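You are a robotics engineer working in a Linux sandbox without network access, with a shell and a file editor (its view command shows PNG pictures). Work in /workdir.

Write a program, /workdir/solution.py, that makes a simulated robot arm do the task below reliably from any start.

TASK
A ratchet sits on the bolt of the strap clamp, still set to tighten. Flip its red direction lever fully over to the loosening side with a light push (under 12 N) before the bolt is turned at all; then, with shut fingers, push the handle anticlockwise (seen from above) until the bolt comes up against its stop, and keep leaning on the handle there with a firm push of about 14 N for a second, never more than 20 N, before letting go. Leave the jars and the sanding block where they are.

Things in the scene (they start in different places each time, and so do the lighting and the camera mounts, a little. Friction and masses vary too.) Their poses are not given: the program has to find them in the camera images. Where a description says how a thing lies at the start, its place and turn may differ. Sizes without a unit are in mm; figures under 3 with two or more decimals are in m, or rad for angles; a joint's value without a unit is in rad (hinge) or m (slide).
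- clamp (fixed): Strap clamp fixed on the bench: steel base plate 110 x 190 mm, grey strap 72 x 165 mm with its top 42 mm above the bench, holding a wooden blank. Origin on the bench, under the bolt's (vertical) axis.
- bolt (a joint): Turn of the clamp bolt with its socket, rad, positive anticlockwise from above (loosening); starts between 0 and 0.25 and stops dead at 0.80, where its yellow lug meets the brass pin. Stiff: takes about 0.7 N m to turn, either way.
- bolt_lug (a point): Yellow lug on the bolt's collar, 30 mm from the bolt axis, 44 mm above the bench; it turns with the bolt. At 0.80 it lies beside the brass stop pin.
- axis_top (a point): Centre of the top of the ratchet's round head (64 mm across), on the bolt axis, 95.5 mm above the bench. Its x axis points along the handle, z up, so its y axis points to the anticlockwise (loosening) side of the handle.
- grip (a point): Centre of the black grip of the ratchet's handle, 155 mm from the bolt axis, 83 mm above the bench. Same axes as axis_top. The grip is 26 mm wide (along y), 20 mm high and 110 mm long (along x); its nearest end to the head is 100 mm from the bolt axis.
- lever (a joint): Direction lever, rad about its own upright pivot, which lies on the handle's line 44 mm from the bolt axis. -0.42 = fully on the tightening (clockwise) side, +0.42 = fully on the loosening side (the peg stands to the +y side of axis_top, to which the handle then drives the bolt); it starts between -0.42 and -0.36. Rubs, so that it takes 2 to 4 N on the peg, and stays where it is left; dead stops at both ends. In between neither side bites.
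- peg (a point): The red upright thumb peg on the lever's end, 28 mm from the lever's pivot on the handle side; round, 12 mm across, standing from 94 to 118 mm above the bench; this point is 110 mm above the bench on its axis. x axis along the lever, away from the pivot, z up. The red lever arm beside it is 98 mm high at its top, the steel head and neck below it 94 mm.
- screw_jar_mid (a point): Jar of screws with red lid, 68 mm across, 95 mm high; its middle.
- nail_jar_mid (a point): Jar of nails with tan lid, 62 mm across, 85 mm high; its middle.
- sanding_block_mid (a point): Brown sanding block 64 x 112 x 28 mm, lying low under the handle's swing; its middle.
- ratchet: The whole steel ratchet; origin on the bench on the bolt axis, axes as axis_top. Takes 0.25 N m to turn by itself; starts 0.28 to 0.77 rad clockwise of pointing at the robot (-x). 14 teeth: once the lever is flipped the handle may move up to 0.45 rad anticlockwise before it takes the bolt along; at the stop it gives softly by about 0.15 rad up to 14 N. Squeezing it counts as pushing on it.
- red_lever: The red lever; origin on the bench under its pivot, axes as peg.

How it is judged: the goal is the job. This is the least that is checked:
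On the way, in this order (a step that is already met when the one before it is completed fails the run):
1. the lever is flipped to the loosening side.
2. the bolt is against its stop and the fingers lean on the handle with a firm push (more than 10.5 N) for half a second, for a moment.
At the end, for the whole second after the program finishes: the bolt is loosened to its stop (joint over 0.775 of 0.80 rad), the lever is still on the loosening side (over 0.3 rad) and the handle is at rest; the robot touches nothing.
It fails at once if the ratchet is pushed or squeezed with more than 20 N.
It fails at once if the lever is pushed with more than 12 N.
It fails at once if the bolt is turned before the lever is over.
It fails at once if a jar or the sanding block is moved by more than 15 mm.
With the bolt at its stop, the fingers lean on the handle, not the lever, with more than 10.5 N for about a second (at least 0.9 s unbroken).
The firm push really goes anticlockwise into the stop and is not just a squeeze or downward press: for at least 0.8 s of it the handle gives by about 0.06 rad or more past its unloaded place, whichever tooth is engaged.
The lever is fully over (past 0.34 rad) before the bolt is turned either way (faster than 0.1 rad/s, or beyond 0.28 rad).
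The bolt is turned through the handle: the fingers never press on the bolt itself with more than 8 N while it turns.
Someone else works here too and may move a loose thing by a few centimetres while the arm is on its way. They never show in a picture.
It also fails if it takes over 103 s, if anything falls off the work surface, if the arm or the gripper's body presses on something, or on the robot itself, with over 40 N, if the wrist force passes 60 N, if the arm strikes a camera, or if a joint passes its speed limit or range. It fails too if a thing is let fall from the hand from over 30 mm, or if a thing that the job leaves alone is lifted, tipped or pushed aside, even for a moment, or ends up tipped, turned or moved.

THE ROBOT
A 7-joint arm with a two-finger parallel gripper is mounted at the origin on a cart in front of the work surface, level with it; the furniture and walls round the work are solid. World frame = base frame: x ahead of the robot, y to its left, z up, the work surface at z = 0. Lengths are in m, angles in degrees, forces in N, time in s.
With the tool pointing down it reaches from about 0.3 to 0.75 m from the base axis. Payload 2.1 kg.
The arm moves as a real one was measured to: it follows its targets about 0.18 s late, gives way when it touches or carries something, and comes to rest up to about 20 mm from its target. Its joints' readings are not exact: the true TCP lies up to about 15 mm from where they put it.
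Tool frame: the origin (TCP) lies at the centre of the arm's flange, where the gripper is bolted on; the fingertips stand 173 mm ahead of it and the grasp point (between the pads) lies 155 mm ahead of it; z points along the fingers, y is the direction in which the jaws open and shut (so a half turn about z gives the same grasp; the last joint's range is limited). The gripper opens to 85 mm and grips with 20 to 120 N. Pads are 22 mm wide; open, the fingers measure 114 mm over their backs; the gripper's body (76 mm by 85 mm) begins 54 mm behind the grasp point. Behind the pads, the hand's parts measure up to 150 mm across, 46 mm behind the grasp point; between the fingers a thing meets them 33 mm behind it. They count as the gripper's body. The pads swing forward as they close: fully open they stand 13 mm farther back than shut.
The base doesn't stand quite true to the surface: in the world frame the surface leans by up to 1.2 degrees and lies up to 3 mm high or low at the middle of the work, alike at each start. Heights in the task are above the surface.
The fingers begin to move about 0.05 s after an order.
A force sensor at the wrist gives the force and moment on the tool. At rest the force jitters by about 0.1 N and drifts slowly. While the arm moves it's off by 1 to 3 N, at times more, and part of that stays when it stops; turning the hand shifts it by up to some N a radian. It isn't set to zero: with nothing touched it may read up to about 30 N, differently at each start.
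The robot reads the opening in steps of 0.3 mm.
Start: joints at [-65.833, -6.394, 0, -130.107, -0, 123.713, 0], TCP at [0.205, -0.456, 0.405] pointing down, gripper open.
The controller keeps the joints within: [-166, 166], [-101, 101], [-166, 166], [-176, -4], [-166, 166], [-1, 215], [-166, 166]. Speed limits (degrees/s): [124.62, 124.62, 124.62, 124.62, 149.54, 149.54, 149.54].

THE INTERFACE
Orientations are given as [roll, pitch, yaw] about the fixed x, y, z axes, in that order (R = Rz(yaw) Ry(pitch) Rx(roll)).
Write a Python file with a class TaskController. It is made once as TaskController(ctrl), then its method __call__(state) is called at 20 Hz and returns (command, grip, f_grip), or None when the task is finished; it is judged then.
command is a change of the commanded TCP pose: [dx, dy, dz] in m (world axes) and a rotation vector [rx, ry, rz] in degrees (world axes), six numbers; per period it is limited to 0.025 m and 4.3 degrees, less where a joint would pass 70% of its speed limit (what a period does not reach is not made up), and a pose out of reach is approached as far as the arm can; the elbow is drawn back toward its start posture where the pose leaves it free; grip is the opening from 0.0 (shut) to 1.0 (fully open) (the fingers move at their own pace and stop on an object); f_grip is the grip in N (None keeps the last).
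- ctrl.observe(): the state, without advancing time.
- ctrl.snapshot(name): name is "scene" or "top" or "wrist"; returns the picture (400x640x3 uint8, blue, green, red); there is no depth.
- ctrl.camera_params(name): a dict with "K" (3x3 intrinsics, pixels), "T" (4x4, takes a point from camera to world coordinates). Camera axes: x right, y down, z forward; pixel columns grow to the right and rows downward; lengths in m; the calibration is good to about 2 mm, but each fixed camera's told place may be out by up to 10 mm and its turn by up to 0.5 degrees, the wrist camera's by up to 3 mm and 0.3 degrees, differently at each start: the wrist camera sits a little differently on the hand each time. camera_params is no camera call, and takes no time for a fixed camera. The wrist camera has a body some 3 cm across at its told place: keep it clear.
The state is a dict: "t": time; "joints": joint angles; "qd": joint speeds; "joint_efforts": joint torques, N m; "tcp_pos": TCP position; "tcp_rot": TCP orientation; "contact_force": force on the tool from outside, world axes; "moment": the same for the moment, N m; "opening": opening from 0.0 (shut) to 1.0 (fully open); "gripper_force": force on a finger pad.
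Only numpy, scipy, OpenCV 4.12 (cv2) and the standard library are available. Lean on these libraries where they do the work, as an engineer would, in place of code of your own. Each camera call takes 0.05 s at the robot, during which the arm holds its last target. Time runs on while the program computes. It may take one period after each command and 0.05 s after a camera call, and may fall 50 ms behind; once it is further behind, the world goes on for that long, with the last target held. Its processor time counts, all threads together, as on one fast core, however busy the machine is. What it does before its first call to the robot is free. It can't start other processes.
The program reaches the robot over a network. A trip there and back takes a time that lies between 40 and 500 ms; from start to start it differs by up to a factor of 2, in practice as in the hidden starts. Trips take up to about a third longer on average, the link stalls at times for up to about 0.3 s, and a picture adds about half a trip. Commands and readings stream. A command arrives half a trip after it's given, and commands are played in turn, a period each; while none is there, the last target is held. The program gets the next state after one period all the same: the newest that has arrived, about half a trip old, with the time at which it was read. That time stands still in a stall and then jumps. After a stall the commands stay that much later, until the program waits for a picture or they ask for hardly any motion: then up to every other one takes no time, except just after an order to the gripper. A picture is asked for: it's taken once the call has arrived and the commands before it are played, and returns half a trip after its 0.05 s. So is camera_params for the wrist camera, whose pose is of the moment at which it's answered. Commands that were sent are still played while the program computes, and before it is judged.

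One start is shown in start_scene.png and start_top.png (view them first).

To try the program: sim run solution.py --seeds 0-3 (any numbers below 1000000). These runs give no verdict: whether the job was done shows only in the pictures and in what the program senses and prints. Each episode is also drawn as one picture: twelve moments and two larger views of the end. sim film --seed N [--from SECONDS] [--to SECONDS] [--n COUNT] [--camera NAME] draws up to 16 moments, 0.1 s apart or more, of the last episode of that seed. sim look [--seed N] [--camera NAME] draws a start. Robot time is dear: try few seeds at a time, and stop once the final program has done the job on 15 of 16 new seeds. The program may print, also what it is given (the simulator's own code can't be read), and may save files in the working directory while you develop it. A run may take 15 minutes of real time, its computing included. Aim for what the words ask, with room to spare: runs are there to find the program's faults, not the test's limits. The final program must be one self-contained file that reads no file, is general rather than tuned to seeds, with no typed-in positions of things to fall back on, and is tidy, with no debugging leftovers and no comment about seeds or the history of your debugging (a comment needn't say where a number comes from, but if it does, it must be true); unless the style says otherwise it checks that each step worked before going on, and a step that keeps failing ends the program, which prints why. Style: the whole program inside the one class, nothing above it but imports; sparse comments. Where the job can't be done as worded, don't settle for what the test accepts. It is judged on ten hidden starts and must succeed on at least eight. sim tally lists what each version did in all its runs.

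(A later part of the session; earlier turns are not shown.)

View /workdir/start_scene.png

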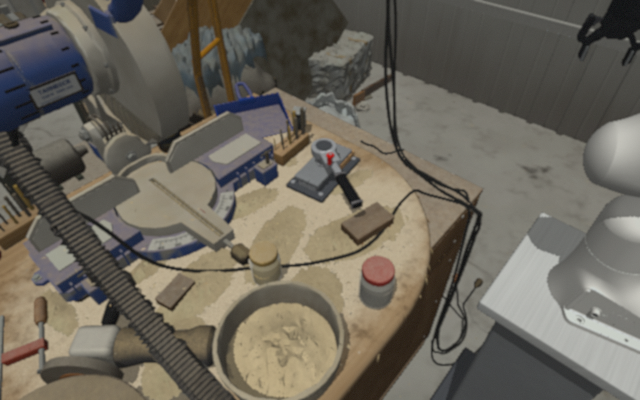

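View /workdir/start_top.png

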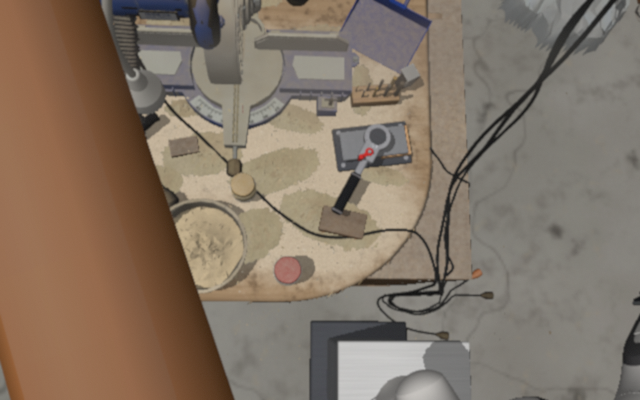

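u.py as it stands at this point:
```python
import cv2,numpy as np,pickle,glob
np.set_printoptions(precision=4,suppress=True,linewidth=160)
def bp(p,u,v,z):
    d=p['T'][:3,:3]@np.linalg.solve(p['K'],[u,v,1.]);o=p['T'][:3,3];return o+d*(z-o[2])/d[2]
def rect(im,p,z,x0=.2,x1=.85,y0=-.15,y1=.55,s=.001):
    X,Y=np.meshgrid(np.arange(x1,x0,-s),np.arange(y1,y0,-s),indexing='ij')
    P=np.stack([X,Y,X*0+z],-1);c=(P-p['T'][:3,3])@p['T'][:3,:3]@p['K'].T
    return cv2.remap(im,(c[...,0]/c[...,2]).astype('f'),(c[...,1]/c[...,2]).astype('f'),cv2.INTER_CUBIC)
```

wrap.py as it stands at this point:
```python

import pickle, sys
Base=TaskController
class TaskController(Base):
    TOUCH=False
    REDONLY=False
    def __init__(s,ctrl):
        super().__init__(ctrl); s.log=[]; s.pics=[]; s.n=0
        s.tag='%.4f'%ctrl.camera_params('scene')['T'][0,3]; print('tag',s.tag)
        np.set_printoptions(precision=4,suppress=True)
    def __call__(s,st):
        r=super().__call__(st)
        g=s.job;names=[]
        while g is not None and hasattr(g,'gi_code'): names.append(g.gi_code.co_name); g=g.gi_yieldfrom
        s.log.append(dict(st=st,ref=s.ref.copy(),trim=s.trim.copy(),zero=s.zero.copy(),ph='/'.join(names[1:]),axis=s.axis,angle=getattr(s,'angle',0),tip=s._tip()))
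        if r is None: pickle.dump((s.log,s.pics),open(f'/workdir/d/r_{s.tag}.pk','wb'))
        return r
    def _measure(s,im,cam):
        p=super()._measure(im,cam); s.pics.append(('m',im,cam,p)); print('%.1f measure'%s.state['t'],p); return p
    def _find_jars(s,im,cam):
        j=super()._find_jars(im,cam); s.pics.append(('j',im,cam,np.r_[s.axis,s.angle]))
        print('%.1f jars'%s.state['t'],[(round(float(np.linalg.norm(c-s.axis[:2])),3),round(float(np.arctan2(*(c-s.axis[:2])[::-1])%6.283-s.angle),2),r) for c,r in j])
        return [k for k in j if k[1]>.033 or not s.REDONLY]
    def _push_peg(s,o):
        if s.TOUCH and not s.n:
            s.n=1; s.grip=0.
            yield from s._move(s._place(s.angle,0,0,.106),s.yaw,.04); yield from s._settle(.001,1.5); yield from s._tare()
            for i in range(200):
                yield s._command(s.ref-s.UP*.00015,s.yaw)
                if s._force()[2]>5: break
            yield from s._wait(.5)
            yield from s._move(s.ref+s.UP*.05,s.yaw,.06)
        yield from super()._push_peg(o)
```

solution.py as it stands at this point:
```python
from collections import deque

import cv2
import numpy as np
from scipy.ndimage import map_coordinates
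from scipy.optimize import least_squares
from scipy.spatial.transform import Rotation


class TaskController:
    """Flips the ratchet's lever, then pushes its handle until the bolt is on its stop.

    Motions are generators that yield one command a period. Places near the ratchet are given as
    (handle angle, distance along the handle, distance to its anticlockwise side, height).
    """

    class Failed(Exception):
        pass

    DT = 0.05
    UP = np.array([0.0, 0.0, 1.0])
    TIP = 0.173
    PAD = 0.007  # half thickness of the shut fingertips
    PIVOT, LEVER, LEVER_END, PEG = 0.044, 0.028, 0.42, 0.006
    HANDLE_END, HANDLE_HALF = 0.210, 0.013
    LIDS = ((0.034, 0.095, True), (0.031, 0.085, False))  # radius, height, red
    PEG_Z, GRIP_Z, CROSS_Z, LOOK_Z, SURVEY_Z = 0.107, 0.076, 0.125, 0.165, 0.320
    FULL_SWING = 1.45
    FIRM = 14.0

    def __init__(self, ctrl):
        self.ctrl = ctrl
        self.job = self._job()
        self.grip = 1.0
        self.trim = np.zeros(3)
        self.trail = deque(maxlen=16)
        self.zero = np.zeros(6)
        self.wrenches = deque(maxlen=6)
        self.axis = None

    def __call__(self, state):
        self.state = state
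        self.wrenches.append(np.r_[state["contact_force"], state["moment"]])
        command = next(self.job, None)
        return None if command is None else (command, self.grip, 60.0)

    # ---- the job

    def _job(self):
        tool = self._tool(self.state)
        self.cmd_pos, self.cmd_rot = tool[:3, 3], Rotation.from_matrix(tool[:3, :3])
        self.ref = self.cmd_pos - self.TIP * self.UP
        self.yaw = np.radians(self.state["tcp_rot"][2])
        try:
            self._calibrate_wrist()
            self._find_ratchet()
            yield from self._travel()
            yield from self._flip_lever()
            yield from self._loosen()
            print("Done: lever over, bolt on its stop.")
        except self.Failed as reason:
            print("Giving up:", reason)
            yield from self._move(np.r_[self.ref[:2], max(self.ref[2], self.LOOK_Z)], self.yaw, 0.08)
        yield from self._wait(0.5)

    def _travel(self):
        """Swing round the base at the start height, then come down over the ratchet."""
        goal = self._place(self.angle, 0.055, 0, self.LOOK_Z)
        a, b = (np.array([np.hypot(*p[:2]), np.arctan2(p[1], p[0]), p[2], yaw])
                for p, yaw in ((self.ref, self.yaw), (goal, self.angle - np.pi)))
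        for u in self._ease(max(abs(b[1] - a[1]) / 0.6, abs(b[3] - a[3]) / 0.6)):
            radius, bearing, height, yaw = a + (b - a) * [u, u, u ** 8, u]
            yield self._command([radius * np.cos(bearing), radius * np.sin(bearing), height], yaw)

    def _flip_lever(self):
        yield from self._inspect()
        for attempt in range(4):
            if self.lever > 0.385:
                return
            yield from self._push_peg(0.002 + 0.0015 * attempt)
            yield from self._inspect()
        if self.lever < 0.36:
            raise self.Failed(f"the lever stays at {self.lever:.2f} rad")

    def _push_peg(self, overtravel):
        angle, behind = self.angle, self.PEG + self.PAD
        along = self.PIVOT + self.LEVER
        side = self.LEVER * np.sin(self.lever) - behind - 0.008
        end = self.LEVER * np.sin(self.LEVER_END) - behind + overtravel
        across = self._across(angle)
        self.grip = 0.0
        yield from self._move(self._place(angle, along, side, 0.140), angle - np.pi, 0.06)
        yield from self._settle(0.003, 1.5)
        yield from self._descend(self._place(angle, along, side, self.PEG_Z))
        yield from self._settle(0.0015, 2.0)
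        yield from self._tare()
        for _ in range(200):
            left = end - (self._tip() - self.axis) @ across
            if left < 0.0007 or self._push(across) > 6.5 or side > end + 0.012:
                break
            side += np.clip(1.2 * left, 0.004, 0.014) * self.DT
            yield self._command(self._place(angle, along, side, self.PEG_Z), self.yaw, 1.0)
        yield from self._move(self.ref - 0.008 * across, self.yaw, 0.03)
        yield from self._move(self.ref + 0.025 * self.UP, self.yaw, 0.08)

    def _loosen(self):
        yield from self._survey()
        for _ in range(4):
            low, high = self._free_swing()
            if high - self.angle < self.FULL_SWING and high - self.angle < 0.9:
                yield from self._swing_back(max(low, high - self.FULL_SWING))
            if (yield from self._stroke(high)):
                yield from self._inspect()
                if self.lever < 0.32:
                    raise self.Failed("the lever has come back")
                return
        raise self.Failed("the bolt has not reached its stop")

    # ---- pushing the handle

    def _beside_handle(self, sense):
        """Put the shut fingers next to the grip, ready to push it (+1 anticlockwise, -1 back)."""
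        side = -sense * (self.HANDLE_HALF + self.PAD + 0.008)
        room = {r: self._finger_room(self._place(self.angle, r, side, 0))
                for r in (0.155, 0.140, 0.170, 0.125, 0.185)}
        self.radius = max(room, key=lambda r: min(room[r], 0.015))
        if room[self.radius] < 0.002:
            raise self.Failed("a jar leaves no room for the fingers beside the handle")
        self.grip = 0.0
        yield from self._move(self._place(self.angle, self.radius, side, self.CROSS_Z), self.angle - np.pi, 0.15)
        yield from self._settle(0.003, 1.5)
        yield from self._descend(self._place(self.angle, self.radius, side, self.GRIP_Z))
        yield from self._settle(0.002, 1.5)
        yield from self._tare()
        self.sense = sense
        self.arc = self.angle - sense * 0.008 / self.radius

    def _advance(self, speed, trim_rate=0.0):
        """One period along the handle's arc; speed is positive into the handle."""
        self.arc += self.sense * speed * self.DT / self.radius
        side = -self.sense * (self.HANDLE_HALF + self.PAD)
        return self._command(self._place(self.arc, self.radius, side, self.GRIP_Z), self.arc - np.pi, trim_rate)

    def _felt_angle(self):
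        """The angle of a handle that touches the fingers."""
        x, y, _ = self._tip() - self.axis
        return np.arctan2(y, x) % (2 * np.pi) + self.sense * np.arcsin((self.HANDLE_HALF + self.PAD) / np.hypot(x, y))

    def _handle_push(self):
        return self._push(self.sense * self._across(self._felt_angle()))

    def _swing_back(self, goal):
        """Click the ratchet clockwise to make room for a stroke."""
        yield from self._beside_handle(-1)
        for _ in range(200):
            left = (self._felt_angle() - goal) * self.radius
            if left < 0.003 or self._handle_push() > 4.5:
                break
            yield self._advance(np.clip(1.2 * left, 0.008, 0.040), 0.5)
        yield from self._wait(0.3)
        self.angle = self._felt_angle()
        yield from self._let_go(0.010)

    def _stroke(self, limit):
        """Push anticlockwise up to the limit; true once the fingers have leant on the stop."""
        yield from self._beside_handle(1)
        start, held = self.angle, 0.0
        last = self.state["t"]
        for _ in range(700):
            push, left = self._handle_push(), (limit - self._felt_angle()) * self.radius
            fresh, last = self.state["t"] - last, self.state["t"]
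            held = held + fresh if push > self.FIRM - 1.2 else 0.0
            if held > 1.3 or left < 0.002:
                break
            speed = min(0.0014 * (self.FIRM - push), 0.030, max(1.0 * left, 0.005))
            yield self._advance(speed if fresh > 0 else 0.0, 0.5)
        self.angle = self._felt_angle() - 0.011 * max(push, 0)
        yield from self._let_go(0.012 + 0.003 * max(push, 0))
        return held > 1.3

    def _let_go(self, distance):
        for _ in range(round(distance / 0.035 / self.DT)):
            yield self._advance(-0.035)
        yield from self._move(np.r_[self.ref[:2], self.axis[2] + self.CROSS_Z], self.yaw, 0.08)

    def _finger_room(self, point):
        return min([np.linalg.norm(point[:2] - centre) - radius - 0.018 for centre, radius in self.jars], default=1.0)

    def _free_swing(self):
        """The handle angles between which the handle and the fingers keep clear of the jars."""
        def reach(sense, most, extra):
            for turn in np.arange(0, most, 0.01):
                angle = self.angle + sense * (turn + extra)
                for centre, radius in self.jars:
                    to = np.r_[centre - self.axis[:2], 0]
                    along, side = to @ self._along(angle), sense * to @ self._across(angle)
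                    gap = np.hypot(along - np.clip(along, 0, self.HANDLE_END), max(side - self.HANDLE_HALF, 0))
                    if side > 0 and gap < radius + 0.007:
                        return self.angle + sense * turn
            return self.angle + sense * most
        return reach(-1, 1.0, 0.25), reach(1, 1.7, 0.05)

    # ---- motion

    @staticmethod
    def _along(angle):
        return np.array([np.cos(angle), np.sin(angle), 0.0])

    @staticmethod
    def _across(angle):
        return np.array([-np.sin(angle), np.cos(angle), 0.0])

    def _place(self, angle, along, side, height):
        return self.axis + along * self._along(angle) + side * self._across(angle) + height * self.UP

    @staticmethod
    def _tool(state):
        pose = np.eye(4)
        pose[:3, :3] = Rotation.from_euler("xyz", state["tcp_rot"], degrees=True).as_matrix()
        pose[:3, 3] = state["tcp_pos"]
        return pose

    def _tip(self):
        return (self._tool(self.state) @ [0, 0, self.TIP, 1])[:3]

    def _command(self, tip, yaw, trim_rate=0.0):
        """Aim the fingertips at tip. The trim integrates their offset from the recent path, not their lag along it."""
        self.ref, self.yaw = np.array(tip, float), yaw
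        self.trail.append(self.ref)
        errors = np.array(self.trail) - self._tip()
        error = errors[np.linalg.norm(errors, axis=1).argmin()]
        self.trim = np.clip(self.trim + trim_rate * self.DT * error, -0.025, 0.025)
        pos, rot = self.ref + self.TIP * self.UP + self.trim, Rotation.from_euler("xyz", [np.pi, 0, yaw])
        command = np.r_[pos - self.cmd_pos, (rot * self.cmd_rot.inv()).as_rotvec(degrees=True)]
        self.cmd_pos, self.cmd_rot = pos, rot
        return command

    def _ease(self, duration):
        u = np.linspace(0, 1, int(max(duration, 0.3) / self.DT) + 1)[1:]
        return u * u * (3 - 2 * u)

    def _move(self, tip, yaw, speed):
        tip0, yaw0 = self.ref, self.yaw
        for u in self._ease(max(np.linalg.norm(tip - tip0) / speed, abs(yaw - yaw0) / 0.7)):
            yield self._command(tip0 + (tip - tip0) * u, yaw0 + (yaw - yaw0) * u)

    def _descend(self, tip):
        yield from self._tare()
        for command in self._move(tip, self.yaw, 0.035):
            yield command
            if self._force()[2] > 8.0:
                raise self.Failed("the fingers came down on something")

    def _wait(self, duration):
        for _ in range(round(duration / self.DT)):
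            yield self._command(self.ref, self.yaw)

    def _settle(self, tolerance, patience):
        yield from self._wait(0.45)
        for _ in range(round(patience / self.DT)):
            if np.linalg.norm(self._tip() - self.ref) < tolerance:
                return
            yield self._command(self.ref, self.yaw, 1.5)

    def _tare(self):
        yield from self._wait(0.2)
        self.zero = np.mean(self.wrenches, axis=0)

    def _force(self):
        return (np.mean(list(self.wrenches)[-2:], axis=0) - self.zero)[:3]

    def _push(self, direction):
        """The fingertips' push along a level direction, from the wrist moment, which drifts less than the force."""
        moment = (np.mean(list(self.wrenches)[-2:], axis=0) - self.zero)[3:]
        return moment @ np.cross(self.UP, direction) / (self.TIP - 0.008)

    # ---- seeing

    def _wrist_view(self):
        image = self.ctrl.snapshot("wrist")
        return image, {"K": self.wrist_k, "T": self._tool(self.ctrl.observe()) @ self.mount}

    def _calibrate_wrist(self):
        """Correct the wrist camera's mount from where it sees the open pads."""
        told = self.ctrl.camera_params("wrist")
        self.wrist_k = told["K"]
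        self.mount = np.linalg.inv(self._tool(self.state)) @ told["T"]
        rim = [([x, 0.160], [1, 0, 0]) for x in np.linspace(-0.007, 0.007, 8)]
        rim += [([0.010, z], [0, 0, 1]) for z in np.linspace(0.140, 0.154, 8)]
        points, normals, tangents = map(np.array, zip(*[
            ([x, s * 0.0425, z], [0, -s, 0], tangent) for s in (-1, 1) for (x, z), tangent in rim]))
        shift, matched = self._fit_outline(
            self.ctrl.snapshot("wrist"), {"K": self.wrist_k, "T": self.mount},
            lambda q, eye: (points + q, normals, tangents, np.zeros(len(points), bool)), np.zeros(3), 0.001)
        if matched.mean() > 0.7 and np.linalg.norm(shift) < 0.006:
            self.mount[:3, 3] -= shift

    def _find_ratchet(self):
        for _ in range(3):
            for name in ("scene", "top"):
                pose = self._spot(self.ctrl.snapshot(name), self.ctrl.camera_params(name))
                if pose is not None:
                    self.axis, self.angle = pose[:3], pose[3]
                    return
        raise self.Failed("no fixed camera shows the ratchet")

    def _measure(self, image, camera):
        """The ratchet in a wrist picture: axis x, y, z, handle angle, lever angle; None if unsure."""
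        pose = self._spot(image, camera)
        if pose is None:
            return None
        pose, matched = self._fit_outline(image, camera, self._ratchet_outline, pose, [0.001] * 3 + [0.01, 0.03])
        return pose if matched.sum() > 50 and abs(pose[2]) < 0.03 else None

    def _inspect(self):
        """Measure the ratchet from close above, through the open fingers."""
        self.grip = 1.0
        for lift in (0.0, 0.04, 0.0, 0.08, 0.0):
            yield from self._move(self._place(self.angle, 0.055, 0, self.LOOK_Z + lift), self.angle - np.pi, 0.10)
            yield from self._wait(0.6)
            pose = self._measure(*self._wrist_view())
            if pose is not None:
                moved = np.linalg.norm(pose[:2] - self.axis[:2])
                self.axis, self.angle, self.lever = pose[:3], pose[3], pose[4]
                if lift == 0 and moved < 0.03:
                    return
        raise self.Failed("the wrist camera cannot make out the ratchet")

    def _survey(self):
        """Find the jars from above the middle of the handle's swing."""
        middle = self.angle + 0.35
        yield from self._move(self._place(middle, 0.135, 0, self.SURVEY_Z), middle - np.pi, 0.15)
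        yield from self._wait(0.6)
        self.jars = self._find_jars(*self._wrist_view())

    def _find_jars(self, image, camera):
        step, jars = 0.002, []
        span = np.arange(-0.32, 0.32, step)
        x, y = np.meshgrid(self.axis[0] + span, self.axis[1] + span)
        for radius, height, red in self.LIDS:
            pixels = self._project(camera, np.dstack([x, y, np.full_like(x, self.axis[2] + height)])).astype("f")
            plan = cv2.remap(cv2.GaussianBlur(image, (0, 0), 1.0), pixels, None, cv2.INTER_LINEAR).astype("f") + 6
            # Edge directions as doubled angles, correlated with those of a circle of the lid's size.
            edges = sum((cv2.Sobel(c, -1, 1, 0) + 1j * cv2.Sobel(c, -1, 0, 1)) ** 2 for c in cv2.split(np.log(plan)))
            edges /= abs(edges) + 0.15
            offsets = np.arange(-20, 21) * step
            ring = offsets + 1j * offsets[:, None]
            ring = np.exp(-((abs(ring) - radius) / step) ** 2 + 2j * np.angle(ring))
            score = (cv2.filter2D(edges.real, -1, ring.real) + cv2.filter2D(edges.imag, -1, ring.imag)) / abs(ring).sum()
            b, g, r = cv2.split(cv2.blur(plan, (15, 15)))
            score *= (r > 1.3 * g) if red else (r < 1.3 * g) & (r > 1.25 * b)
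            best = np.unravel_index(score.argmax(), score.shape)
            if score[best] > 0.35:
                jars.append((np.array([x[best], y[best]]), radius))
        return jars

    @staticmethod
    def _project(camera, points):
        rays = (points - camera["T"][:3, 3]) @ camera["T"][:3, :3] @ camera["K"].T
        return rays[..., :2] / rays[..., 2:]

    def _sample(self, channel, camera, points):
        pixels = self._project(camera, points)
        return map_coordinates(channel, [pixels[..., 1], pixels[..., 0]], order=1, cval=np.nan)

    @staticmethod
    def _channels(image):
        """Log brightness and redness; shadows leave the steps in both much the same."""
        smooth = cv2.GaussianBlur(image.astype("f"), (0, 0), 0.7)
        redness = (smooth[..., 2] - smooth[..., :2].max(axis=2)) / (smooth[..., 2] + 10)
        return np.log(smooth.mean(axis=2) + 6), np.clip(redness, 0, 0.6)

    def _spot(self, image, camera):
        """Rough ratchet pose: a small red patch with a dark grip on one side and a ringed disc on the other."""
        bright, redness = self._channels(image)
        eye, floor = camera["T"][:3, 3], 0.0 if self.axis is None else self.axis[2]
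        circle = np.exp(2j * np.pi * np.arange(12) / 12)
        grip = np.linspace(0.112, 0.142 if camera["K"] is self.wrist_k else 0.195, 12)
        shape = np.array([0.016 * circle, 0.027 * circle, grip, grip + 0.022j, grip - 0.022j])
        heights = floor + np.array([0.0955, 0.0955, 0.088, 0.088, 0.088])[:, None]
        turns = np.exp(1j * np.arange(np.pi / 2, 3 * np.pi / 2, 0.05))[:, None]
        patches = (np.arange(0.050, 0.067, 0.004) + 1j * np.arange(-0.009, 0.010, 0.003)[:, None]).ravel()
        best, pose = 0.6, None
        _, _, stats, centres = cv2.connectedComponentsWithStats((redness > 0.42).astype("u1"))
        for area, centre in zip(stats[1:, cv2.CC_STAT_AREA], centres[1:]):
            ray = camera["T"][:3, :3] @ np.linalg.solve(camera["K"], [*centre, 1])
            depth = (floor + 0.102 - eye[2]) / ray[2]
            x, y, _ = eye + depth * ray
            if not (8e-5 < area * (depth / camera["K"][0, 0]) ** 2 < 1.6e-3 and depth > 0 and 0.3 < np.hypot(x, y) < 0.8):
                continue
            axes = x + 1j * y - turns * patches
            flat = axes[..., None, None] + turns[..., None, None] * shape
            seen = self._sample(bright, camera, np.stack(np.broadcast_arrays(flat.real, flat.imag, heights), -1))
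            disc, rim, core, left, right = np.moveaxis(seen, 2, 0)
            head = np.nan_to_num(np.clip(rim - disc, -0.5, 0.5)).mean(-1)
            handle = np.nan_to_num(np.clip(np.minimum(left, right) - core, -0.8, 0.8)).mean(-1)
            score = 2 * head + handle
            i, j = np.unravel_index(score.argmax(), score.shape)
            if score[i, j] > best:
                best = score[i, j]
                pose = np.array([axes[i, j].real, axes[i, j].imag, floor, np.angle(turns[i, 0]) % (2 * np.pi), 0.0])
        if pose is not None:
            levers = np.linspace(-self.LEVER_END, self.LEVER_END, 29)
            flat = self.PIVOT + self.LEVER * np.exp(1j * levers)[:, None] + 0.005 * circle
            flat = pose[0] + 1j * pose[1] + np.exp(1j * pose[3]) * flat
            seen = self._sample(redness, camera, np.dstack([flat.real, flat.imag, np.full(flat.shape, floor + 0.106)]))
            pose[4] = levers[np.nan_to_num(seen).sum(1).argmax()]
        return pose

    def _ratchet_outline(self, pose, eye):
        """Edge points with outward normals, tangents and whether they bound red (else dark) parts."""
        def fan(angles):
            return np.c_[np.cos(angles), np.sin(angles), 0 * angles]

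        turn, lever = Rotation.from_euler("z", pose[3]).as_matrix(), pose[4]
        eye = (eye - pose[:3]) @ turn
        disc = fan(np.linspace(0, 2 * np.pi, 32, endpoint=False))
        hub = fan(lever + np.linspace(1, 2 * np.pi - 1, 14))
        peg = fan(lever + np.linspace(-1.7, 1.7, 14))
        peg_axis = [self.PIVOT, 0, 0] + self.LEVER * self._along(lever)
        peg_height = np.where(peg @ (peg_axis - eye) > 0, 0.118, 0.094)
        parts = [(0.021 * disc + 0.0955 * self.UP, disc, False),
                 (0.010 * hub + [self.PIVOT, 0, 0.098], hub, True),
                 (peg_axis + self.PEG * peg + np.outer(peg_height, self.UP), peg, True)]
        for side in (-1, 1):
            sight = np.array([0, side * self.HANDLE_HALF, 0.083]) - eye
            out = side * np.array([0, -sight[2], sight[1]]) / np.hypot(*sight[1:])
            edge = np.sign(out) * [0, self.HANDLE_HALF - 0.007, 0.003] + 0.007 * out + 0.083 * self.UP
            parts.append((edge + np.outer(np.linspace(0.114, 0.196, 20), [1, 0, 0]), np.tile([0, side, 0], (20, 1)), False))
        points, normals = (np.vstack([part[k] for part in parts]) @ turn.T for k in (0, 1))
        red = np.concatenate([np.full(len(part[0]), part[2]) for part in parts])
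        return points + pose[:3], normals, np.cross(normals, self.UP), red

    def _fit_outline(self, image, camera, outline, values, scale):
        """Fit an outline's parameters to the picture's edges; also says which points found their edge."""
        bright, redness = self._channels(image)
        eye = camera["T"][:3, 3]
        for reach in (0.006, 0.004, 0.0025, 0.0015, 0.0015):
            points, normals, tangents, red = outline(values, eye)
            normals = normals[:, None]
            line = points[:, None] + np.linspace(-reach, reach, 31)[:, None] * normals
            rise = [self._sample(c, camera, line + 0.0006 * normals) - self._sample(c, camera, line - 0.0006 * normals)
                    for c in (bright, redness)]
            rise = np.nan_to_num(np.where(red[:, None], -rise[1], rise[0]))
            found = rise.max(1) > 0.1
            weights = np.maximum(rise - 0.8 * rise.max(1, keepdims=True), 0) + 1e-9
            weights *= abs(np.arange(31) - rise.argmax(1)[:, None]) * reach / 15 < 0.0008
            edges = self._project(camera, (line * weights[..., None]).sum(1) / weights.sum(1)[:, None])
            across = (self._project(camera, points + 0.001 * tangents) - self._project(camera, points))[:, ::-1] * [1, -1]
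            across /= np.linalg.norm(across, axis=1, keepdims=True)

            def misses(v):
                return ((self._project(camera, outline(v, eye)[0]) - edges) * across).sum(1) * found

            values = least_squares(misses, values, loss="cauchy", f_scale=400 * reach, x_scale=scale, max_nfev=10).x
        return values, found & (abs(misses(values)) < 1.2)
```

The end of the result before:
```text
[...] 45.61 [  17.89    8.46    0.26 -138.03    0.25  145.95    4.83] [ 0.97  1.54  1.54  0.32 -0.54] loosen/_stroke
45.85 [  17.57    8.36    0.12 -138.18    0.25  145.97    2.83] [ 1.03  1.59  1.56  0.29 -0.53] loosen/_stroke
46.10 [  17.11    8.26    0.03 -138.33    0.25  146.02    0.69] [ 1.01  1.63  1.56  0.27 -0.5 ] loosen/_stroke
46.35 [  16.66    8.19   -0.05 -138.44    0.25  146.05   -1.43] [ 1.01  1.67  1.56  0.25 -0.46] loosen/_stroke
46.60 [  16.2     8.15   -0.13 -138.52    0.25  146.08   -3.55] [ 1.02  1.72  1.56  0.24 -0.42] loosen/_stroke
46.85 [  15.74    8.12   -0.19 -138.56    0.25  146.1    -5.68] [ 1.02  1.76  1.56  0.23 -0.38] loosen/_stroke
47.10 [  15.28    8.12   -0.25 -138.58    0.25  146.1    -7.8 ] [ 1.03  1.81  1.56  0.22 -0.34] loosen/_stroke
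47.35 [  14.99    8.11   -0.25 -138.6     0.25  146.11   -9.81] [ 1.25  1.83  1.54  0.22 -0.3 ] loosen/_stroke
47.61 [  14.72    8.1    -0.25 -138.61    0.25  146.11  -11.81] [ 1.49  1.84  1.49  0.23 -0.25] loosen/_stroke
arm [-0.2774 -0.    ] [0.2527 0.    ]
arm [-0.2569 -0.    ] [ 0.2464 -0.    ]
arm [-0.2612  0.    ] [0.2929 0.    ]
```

```bash
cd /workdir; cat > cal.py <<'E'
from u import *
import sys,re
src=open('solution.py').read()
src=src.replace('0.021 * disc','pose[5] * disc').replace('0.010 * hub','pose[6] * hub').replace('self.PEG * peg','pose[7] * peg').replace('self.HANDLE_HALF - 0.007','pose[8]-0.007')
ns={};exec(src,ns);c=ns['TaskController'](None)
rows=[]
for f in sys.argv[1:]:
  log,pics=pickle.load(open(f'd/r_{f}.pk','rb'))
  for k,im,cam,p in pics:
    if k!='m' or p is None: continue
    q,m=c._fit_outline(im,cam,c._ratchet_outline,np.r_[p,.021,.01,.006,.013],[.001]*3+[.01,.03]+[.001]*4)
    print(f,p,'|',q[2:5],q[5:]*1e3,m.sum())
    b=cv2.resize((255*(im/255.)**.55).astype('u1'),None,fx=3,fy=3,interpolation=cv2.INTER_CUBIC)
    for u in c._project(cam,c._ratchet_outline(q,cam['T'][:3,3])[0]): cv2.circle(b,tuple(int(round(v*3+1)) for v in u),1,(0,255,0),-1)
    rows.append(b[:,600:1150])
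cv2.imwrite('m.png',np.hstack(rows[:4]))
E
python3 cal.py 0.1008
```

View /workdir/m.png

```text
0.1008 [ 0.6248  0.1637  0.0031  3.0108 -0.3903] | [ 0.0066  3.0107 -0.3842] [21.037   9.7466  5.4155 12.5212] 91
0.1008 [ 0.623   0.1659  0.0055  3.2406 -0.0851] | [ 0.0076  3.2442 -0.0993] [20.8028  9.7152  5.293  12.3408] 76
0.1008 [0.6241 0.1652 0.0039 3.3416 0.4371] | [0.0076 3.3418 0.4299] [20.9044  9.8113  5.1541 12.5047] 85
0.1008 [0.6237 0.1655 0.0043 4.1486 0.4344] | [0.0072 4.1497 0.4199] [20.9225  9.8611  5.0286 12.4731] 83
```

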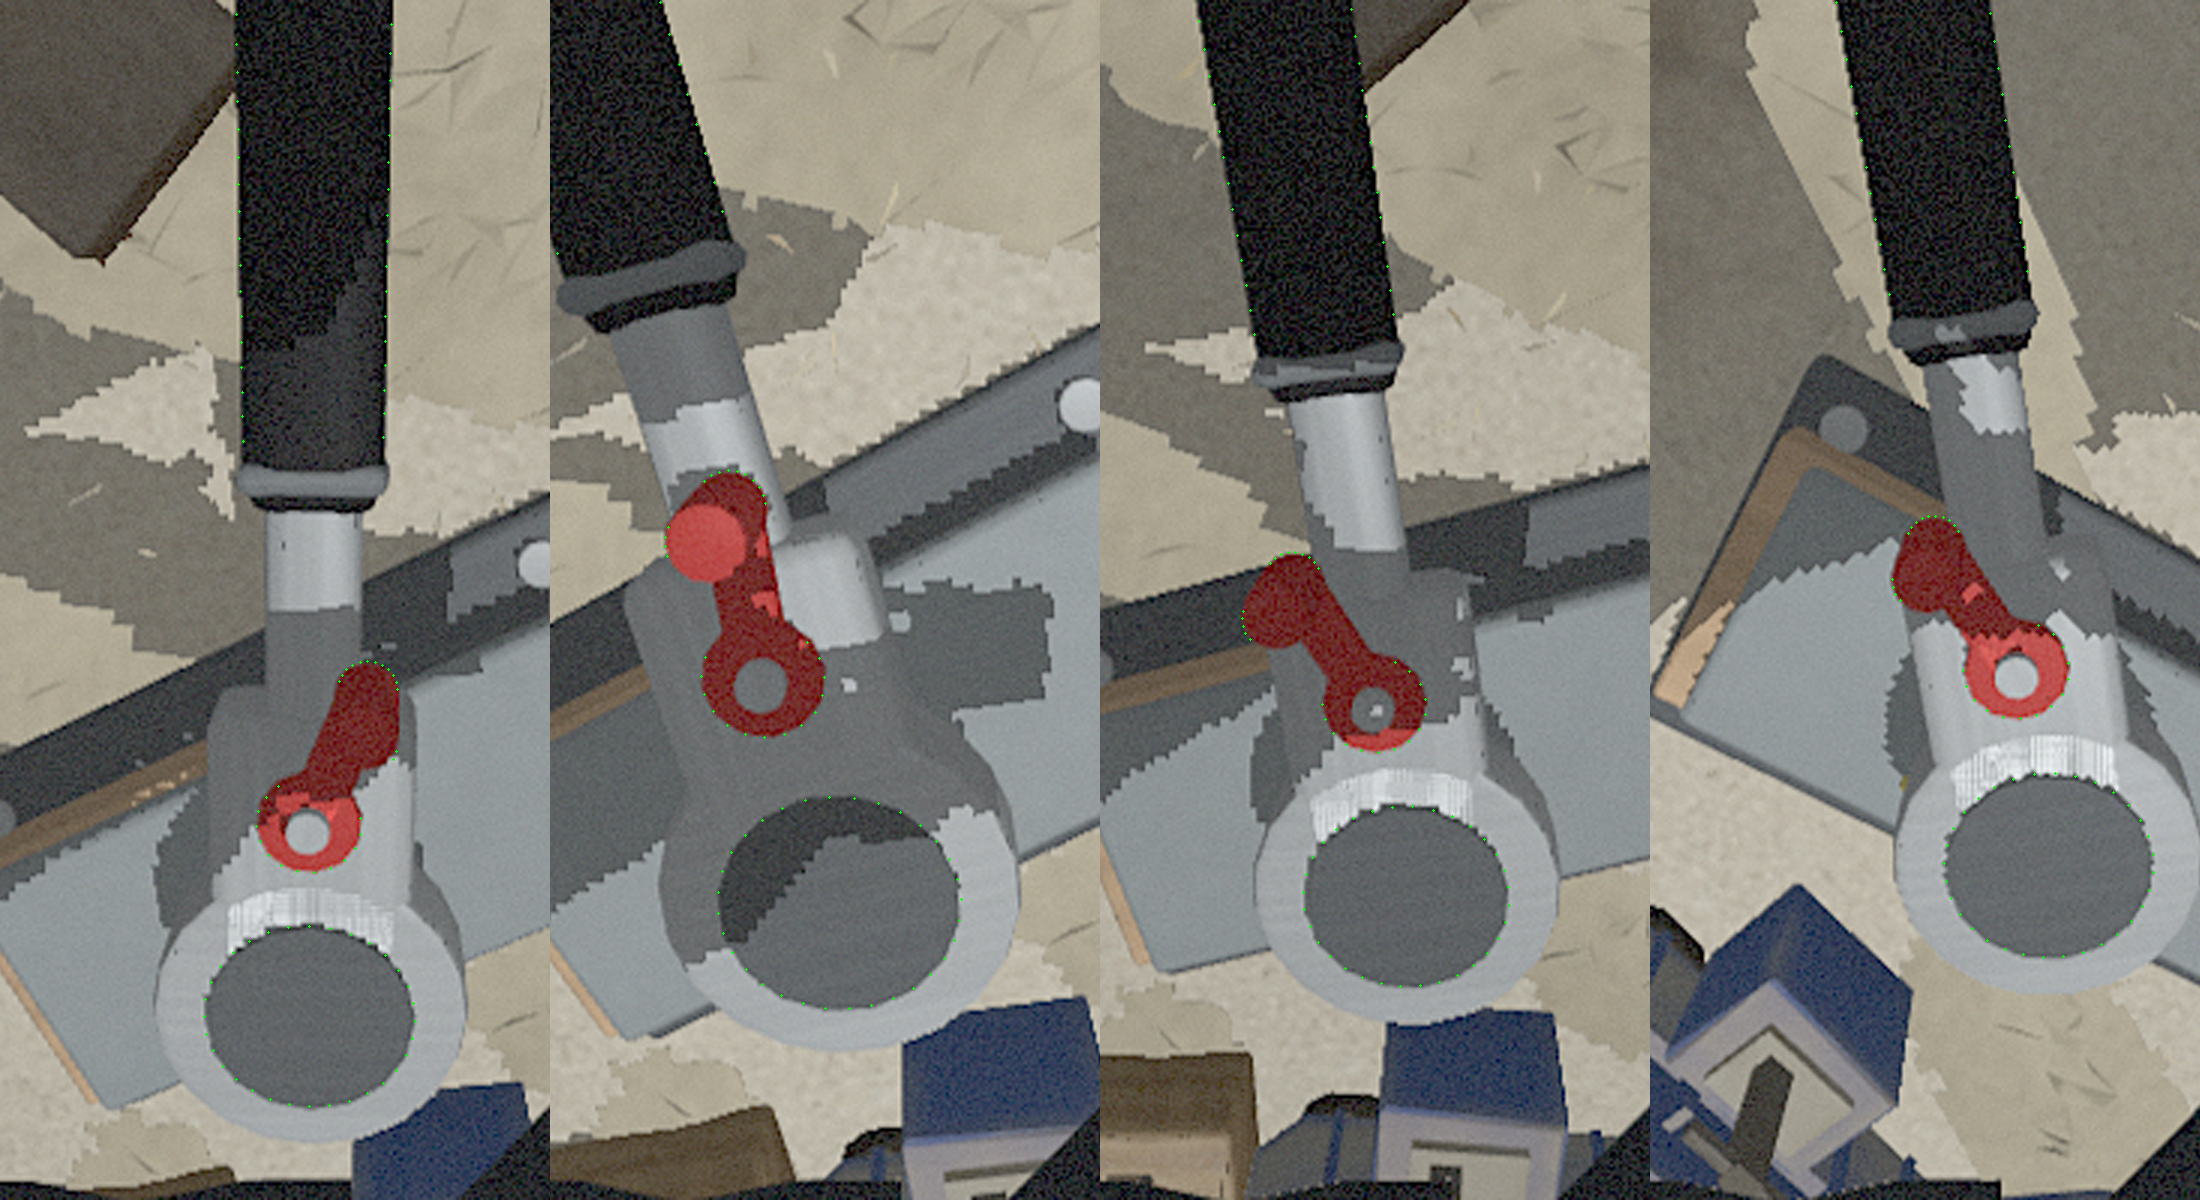

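```bash
cd /workdir; python3 -c "
from u import *
log,pics=pickle.load(open('d/p1_0.1187.pk','rb'))
sc=pics[1];w=pics[2];r=[]
for z in (.03,.05,.07,.09):
    a=rect(sc[1],sc[2],z,.28,.66,.22,.6);b=rect(w[1],w[2],z,.28,.66,.22,.6)
    g=lambda i:cv2.equalizeHist(cv2.cvtColor(i,cv2.COLOR_BGR2GRAY))
    r.append(np.dstack([g(a),g(b),g(a)]))
log,pics=pickle.load(open('d/r_0.1008.pk','rb'));j=[p for p in pics if p[0]=='j'][0][1]
top=np.hstack(r);bot=np.zeros((400,top.shape[1],3),'u1');bot[:,:640]=j;bot[:,640:1280]=w[1]
cv2.imwrite('m.png',np.vstack([top,bot]))"
```

View /workdir/m.png

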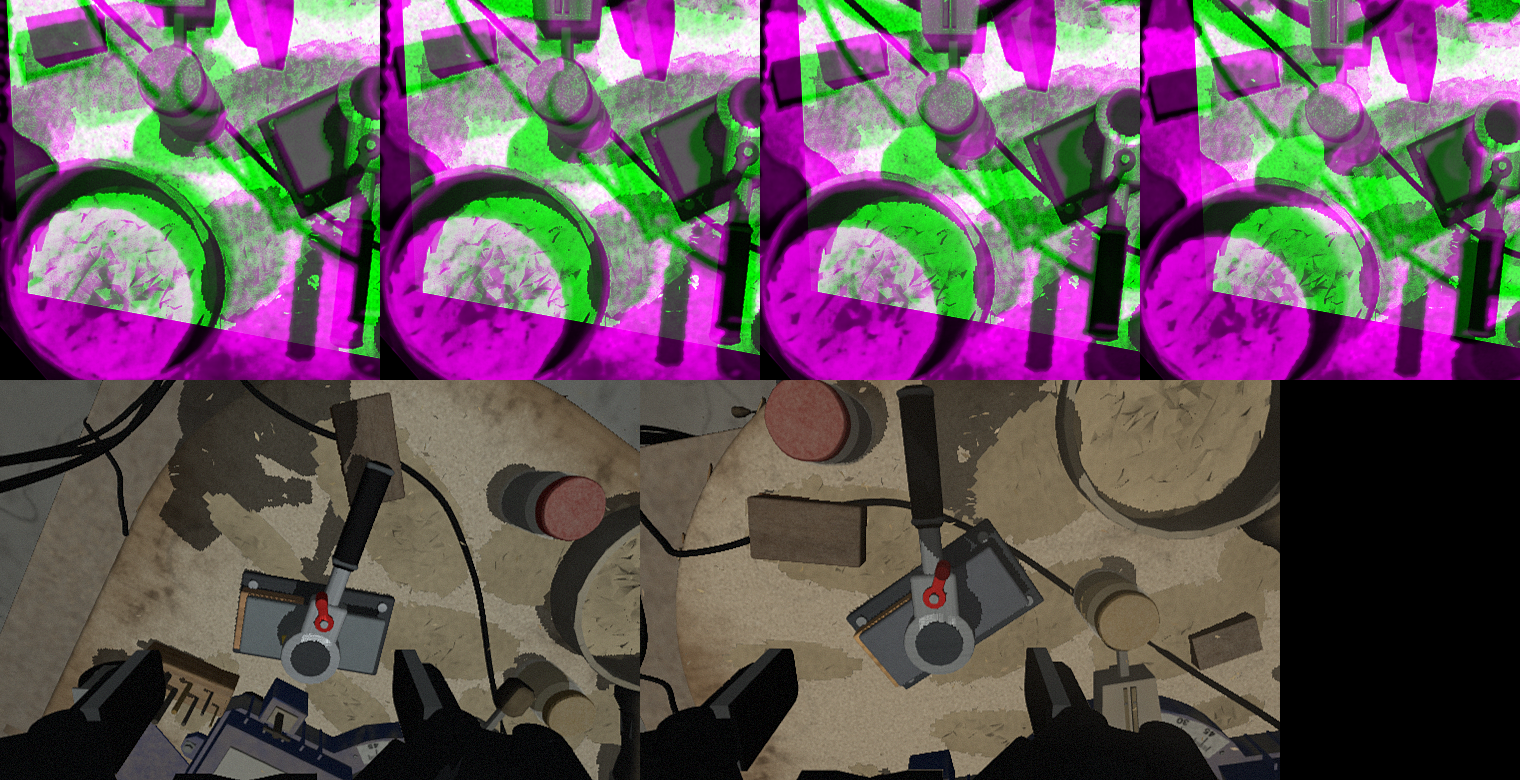

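```bash
cd /workdir; cat > edit1.py <<'E'
s=open('solution.py').read()
a=s.index('    DT = 0.05'); b=s.index('    def __init__')
s=s[:a]+'''    DT = 0.05
    UP = np.array([0.0, 0.0, 1.0])
    TIP = 0.173  # flange to shut fingertips: the point that is steered, also with the hand open
    OPEN_HALF, OPEN_SHORT, FINGER = 0.0425, 0.013, 0.015
    MOMENT_ARM = 0.26  # wrist moment per newton sideways at the fingertips
    PIVOT, LEVER, LEVER_END, PEG = 0.044, 0.028, 0.42, 0.006
    HANDLE_END, HANDLE_HALF = 0.210, 0.013
    LIDS = ((0.034, 0.095, True), (0.031, 0.085, False))  # radius, height, red
    PEG_Z, GRIP_Z, CROSS_Z, LOOK_Z, SURVEY_Z = 0.108, 0.069, 0.120, 0.165, 0.320
    FULL_SWING = 1.45
    FIRM = 14.0

'''+s[b:]
s=s.replace("self.trail = deque(maxlen=16)","self.trail = deque(maxlen=12)")
a=s.index('    def _travel'); b=s.index('    def _finger_room')
s=s[:a]+'''    def _travel(self):
        """Swing round the base at the start height, then come down over the ratchet."""
        a, b = (np.array([np.hypot(*p[:2]), np.arctan2(p[1], p[0]), p[2], yaw])
                for p, yaw in ((self.ref, self.yaw), (self._look_place(), self.angle - np.pi)))
        for u in self._ease(max(abs(b[1] - a[1]) / 0.6, abs(b[3] - a[3]) / 0.6)):
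            radius, bearing, height, yaw = a + (b - a) * [u, u, u ** 8, u]
            yield self._command([radius * np.cos(bearing), radius * np.sin(bearing), height], yaw)

    def _flip_lever(self):
        yield from self._inspect()
        for attempt in range(4):
            yield from self._push_peg(0.001 + 0.001 * attempt)
            yield from self._inspect()
            if self.lever > 0.385:
                return
        raise self.Failed(f"the lever stays at {self.lever:.2f} rad")

    def _push_peg(self, overtravel):
        """Sweep the peg over with the inner face of one open finger.

        The finger also moves away from the bolt, as the peg's surface does: otherwise friction holds
        the lever back and the whole ratchet turns instead.
        """
        def sweep(peg_side):
            along = min(0.076 + 0.7 * peg_side, 0.075)
            return self._place(self.angle, along, peg_side - self.PEG + self.OPEN_HALF, self.PEG_Z - self.OPEN_SHORT)

        across = self._across(self.angle)
        side, end = self.LEVER * np.sin(self.lever) - 0.022, self.LEVER * np.sin(self.LEVER_END) + overtravel
        yield from self._descend(sweep(side), self.angle - np.pi, 0.025)
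        for _ in range(200):
            reached = (self._tip() - sweep(0)) @ across
            if reached > end - 0.001 or np.linalg.norm(self._force()) > 7.0 or side > end + 0.020:
                break
            speed = np.clip(1.0 * (end - reached), 0.005, 0.012)
            side += speed * self.DT
            self._correct(sweep(reached) - self._tip())
            yield self._command(sweep(reached + 0.4 * speed) + (side - reached - 0.4 * speed) * across, self.yaw)
        yield from self._move(sweep(reached) - 0.006 * across, self.yaw, 0.04)
        yield from self._move(self.ref + 0.020 * self.UP, self.yaw, 0.08)

    def _loosen(self):
        yield from self._survey()
        for _ in range(4):
            low, high = self._free_swing()
            if high - self.angle < 0.9 and self.angle - low > 0.15:
                yield from self._swing_back(max(low, high - self.FULL_SWING))
            if (yield from self._stroke(high)):
                return
        raise self.Failed("the bolt has not reached its stop")

    # ---- pushing the handle

    def _beside_handle(self, sense):
        """Put the shut fingers next to the grip, ready to push it (+1 anticlockwise, -1 back)."""
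        self.sense, gap = sense, 0.010
        side = -sense * (self.HANDLE_HALF + self.FINGER + gap)
        room = {r: self._finger_room(self._place(self.angle, r, side, 0))
                for r in (0.155, 0.140, 0.170, 0.125, 0.185)}
        self.radius = max(room, key=lambda r: min(room[r], 0.015))
        if room[self.radius] < 0.002:
            raise self.Failed("a jar leaves no room for the fingers beside the handle")
        self.grip, self.arc = 0.0, self.angle - sense * gap / self.radius
        yield from self._descend(self._on_arc(self.arc), self.arc - np.pi, self.CROSS_Z - self.GRIP_Z)

    def _on_arc(self, angle):
        return self._place(angle, self.radius, -self.sense * (self.HANDLE_HALF + self.FINGER), self.GRIP_Z)

    def _felt_angle(self):
        """The angle of a handle that touches the fingers."""
        x, y, _ = self._tip() - self.axis
        return np.arctan2(y, x) % (2 * np.pi) + self.sense * np.arcsin((self.HANDLE_HALF + self.FINGER) / np.hypot(x, y))

    def _handle_push(self):
        return -self.sense * self._force() @ self._across(self._felt_angle())

    def _advance(self, speed):
        """One period along the handle's arc, positive into the handle, yielding to forces off the arc."""
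        angle = self._felt_angle()
        error, across = self._on_arc(angle) - self._tip() + self._force() / 350, self._across(angle)
        self._correct(error - (error @ across) * across)
        self.arc += self.sense * speed * self.DT / self.radius
        return self._command(self._on_arc(angle) + (self.arc - angle) * self.radius * across, angle - np.pi)

    def _swing_back(self, goal):
        """Click the ratchet clockwise to make room for a stroke."""
        yield from self._beside_handle(-1)
        for _ in range(200):
            left = (self._felt_angle() - goal) * self.radius
            if left < 0.004 or self._handle_push() > 4.0:
                break
            yield self._advance(np.clip(1.1 * left, 0.010, 0.050))
        yield from self._let_go()

    def _stroke(self, limit):
        """Push anticlockwise up to the limit; true once the fingers have leant on the stop."""
        yield from self._beside_handle(1)
        began = last = since = self.state["t"]
        while self.state["t"] - since < 1.3:
            now, left = self.state["t"], (limit - self._felt_angle()) * self.radius
            push, total = self._handle_push(), np.linalg.norm(self._force())
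            if push < self.FIRM - 1.2:
                since = now
            if left < 0.002 or now - began > 25:
                break
            speed = min(0.003 * (self.FIRM + 0.2 - max(push, total - 1.5)), 0.030, max(left, 0.006))
            yield self._advance(speed if now > last else 0.0)
            last = now
        leant = self.state["t"] - since >= 1.3
        yield from self._let_go()
        return leant

    def _let_go(self):
        """Back off until the handle has sprung back and is free, then lift the fingers clear."""
        for count in range(120):
            push = self._handle_push()
            if count > 10 and push < 0.9:
                break
            self.angle = self._felt_angle()
            yield self._advance(-0.035 if push > 3 else -0.020)
        yield from self._move(np.r_[self.ref[:2], self.axis[2] + self.CROSS_Z], self.yaw, 0.08)

'''+s[b:]
a=s.index('    def _command'); b=s.index('    # ---- seeing')
s=s[:a]+'''    def _command(self, tip, yaw):
        self.ref, self.yaw = np.array(tip, float), yaw
        self.trail.append(self.ref)
        pos, rot = self.ref + self.TIP * self.UP + self.trim, Rotation.from_euler("xyz", [np.pi, 0, yaw])
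        command = np.r_[pos - self.cmd_pos, (rot * self.cmd_rot.inv()).as_rotvec(degrees=True)]
        self.cmd_pos, self.cmd_rot = pos, rot
        return command

    def _correct(self, error):
        """Integrate away the offset that joint friction leaves."""
        self.trim = np.clip(self.trim + 1.3 * self.DT * error, -0.025, 0.025)

    def _follow(self, tip, yaw):
        """Command tip, correcting against where the fingers were sent about one delay ago."""
        errors = np.array(self.trail)[:5] - self._tip()
        self._correct(errors[np.linalg.norm(errors, axis=1).argmin()])
        return self._command(tip, yaw)

    def _ease(self, duration):
        u = np.linspace(0, 1, int(max(duration, 0.3) / self.DT) + 1)[1:]
        return u * u * (3 - 2 * u)

    def _move(self, tip, yaw, speed, corrected=False):
        tip0, yaw0, send = self.ref, self.yaw, self._follow if corrected else self._command
        for u in self._ease(max(np.linalg.norm(tip - tip0) / speed, abs(yaw - yaw0) / 0.7)):
            yield send(tip0 + (tip - tip0) * u, yaw0 + (yaw - yaw0) * u)

    def _wait(self, duration):
        for _ in range(round(duration / self.DT)):
            yield self._command(self.ref, self.yaw)

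    def _settle(self, tolerance):
        for count in range(70):
            if count >= 8 and np.linalg.norm(self._tip() - self.ref) < tolerance:
                return
            yield self._follow(self.ref, self.yaw)
        if np.linalg.norm(self._tip() - self.ref) > 2 * tolerance:
            raise self.Failed("the arm does not get to its place")

    def _descend(self, tip, yaw, drop):
        """Come down onto tip from drop above it, and zero the wrist sensor there."""
        yield from self._move(tip + drop * self.UP, yaw, 0.12 if self.ref[2] > 0.25 else 0.06)
        yield from self._wait(0.3)
        yield from self._settle(0.005)
        self.zero = np.mean(self.wrenches, axis=0)
        for command in chain(self._move(tip, yaw, 0.035, corrected=True), self._settle(0.003), self._wait(0.2)):
            if np.linalg.norm(self._force()) > 5.0:
                raise self.Failed("the fingers came down on something")
            yield command
        self.zero = np.mean(self.wrenches, axis=0)

    def _force(self):
        """Force on the fingertips; its level part comes from the wrist moment, which drifts much less."""
        wrench = np.mean(list(self.wrenches)[-2:], axis=0) - self.zero
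        return np.array([-wrench[4] / self.MOMENT_ARM, wrench[3] / self.MOMENT_ARM, wrench[2]])

'''+s[b:]
s=s.replace("from collections import deque\n","from collections import deque\nfrom itertools import chain\n")
s=s.replace('''            yield from self._loosen()
''','''            yield from self._loosen()
            yield from self._inspect()
            if self.lever < 0.33:
                raise self.Failed("the lever has come back")
''')
s=s.replace("self._place(self.angle, 0.055, 0, self.LOOK_Z + lift)","self._look_place() + lift * self.UP")
s=s.replace('''    def _inspect(self):''','''    def _look_place(self):
        return self._place(self.angle, 0.055, 0.005, self.LOOK_Z)

    def _inspect(self):''')
s=s.replace("0.021 * disc","0.0209 * disc").replace("0.010 * hub","0.0097 * hub").replace("self.PEG * peg","0.0053 * peg").replace("self.HANDLE_HALF - 0.007","0.0055")
s=s.replace('''whether they bound red (else dark) parts."""''','''whether they bound red (else dark) parts.

        Sizes are as the edges appear, which blur draws slightly inward.
        """''')
s=s.replace("s * 0.0425","s * self.OPEN_HALF").replace("[x, 0.160]","[x, self.TIP - self.OPEN_SHORT]")
open('solution.py','w').write(s)
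w=open('wrap.py').read()
a=w.index('    def _push_peg')
w=w[:a]+'''    def _push_peg(s,o):
        if s.TOUCH and not s.n:
            s.n=1; s.grip=0.
            yield from s._descend(s._place(s.angle,0,0,.106),s.yaw,.025)
            for i in range(200):
                yield s._command(s.ref-s.UP*.00025,s.yaw)
                if s._force()[2]>2.5: break
            print('touch',s._tip()-s.axis)
            yield from s._move(s.ref+s.UP*.07,s.yaw,.06); s.grip=1.
        yield from super()._push_peg(o)
'''
open('wrap.py','w').write(w)
E
python3 edit1.py; sed -i 's/\/\.165/\/.26/' show.py
cat solution.py wrap.py | sed 's/TOUCH=False/TOUCH=True/; s/REDONLY=False/REDONLY=True/' > dev.py; sim run dev.py --seeds 2-3
```

```text
seed 2: ran (52.65 s, 0.3 s of it while the program computed)
  peaks (forces smoothed over 0.04 s; joint_speed as a share of its limit): {'wrist_N': 14.37, 'joint_speed': 0.29}
  printed:
    tag 0.0949
    3.9 measure [ 0.6446  0.0836  0.0061  2.523  -0.4098]
    touch [-0.0004  0.0001  0.097 ]
    26.0 measure [0.6438 0.0851 0.006  2.5333 0.4303]
    28.1 jars [(0.28, 0.88, 0.031)]
    50.2 measure [0.6443 0.0841 0.0059 3.6524 0.4285]
    Done: lever over, bolt on its stop.
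seed 3: ran (51.78 s, 0.38 s of it while the program computed)
  peaks (forces smoothed over 0.04 s; joint_speed as a share of its limit): {'wrist_N': 14.78, 'joint_speed': 0.28}
  printed:
    tag 0.1057
    3.9 measure [ 0.6216  0.107   0.0053  2.7773 -0.3198]
    touch [0.0003 0.0003 0.098 ]
    24.8 measure [0.6208 0.1084 0.0067 2.8111 0.4296]
    27.0 jars [(0.262, 0.76, 0.031)]
    49.3 measure [0.6213 0.1075 0.006  4.0089 0.4215]
    Done: lever over, bolt on its stop.
seed 2 drawn, picture: /workdir/pics/film_7_2.png
seed 3 drawn, picture: /workdir/pics/film_7_3.png
2 run
```

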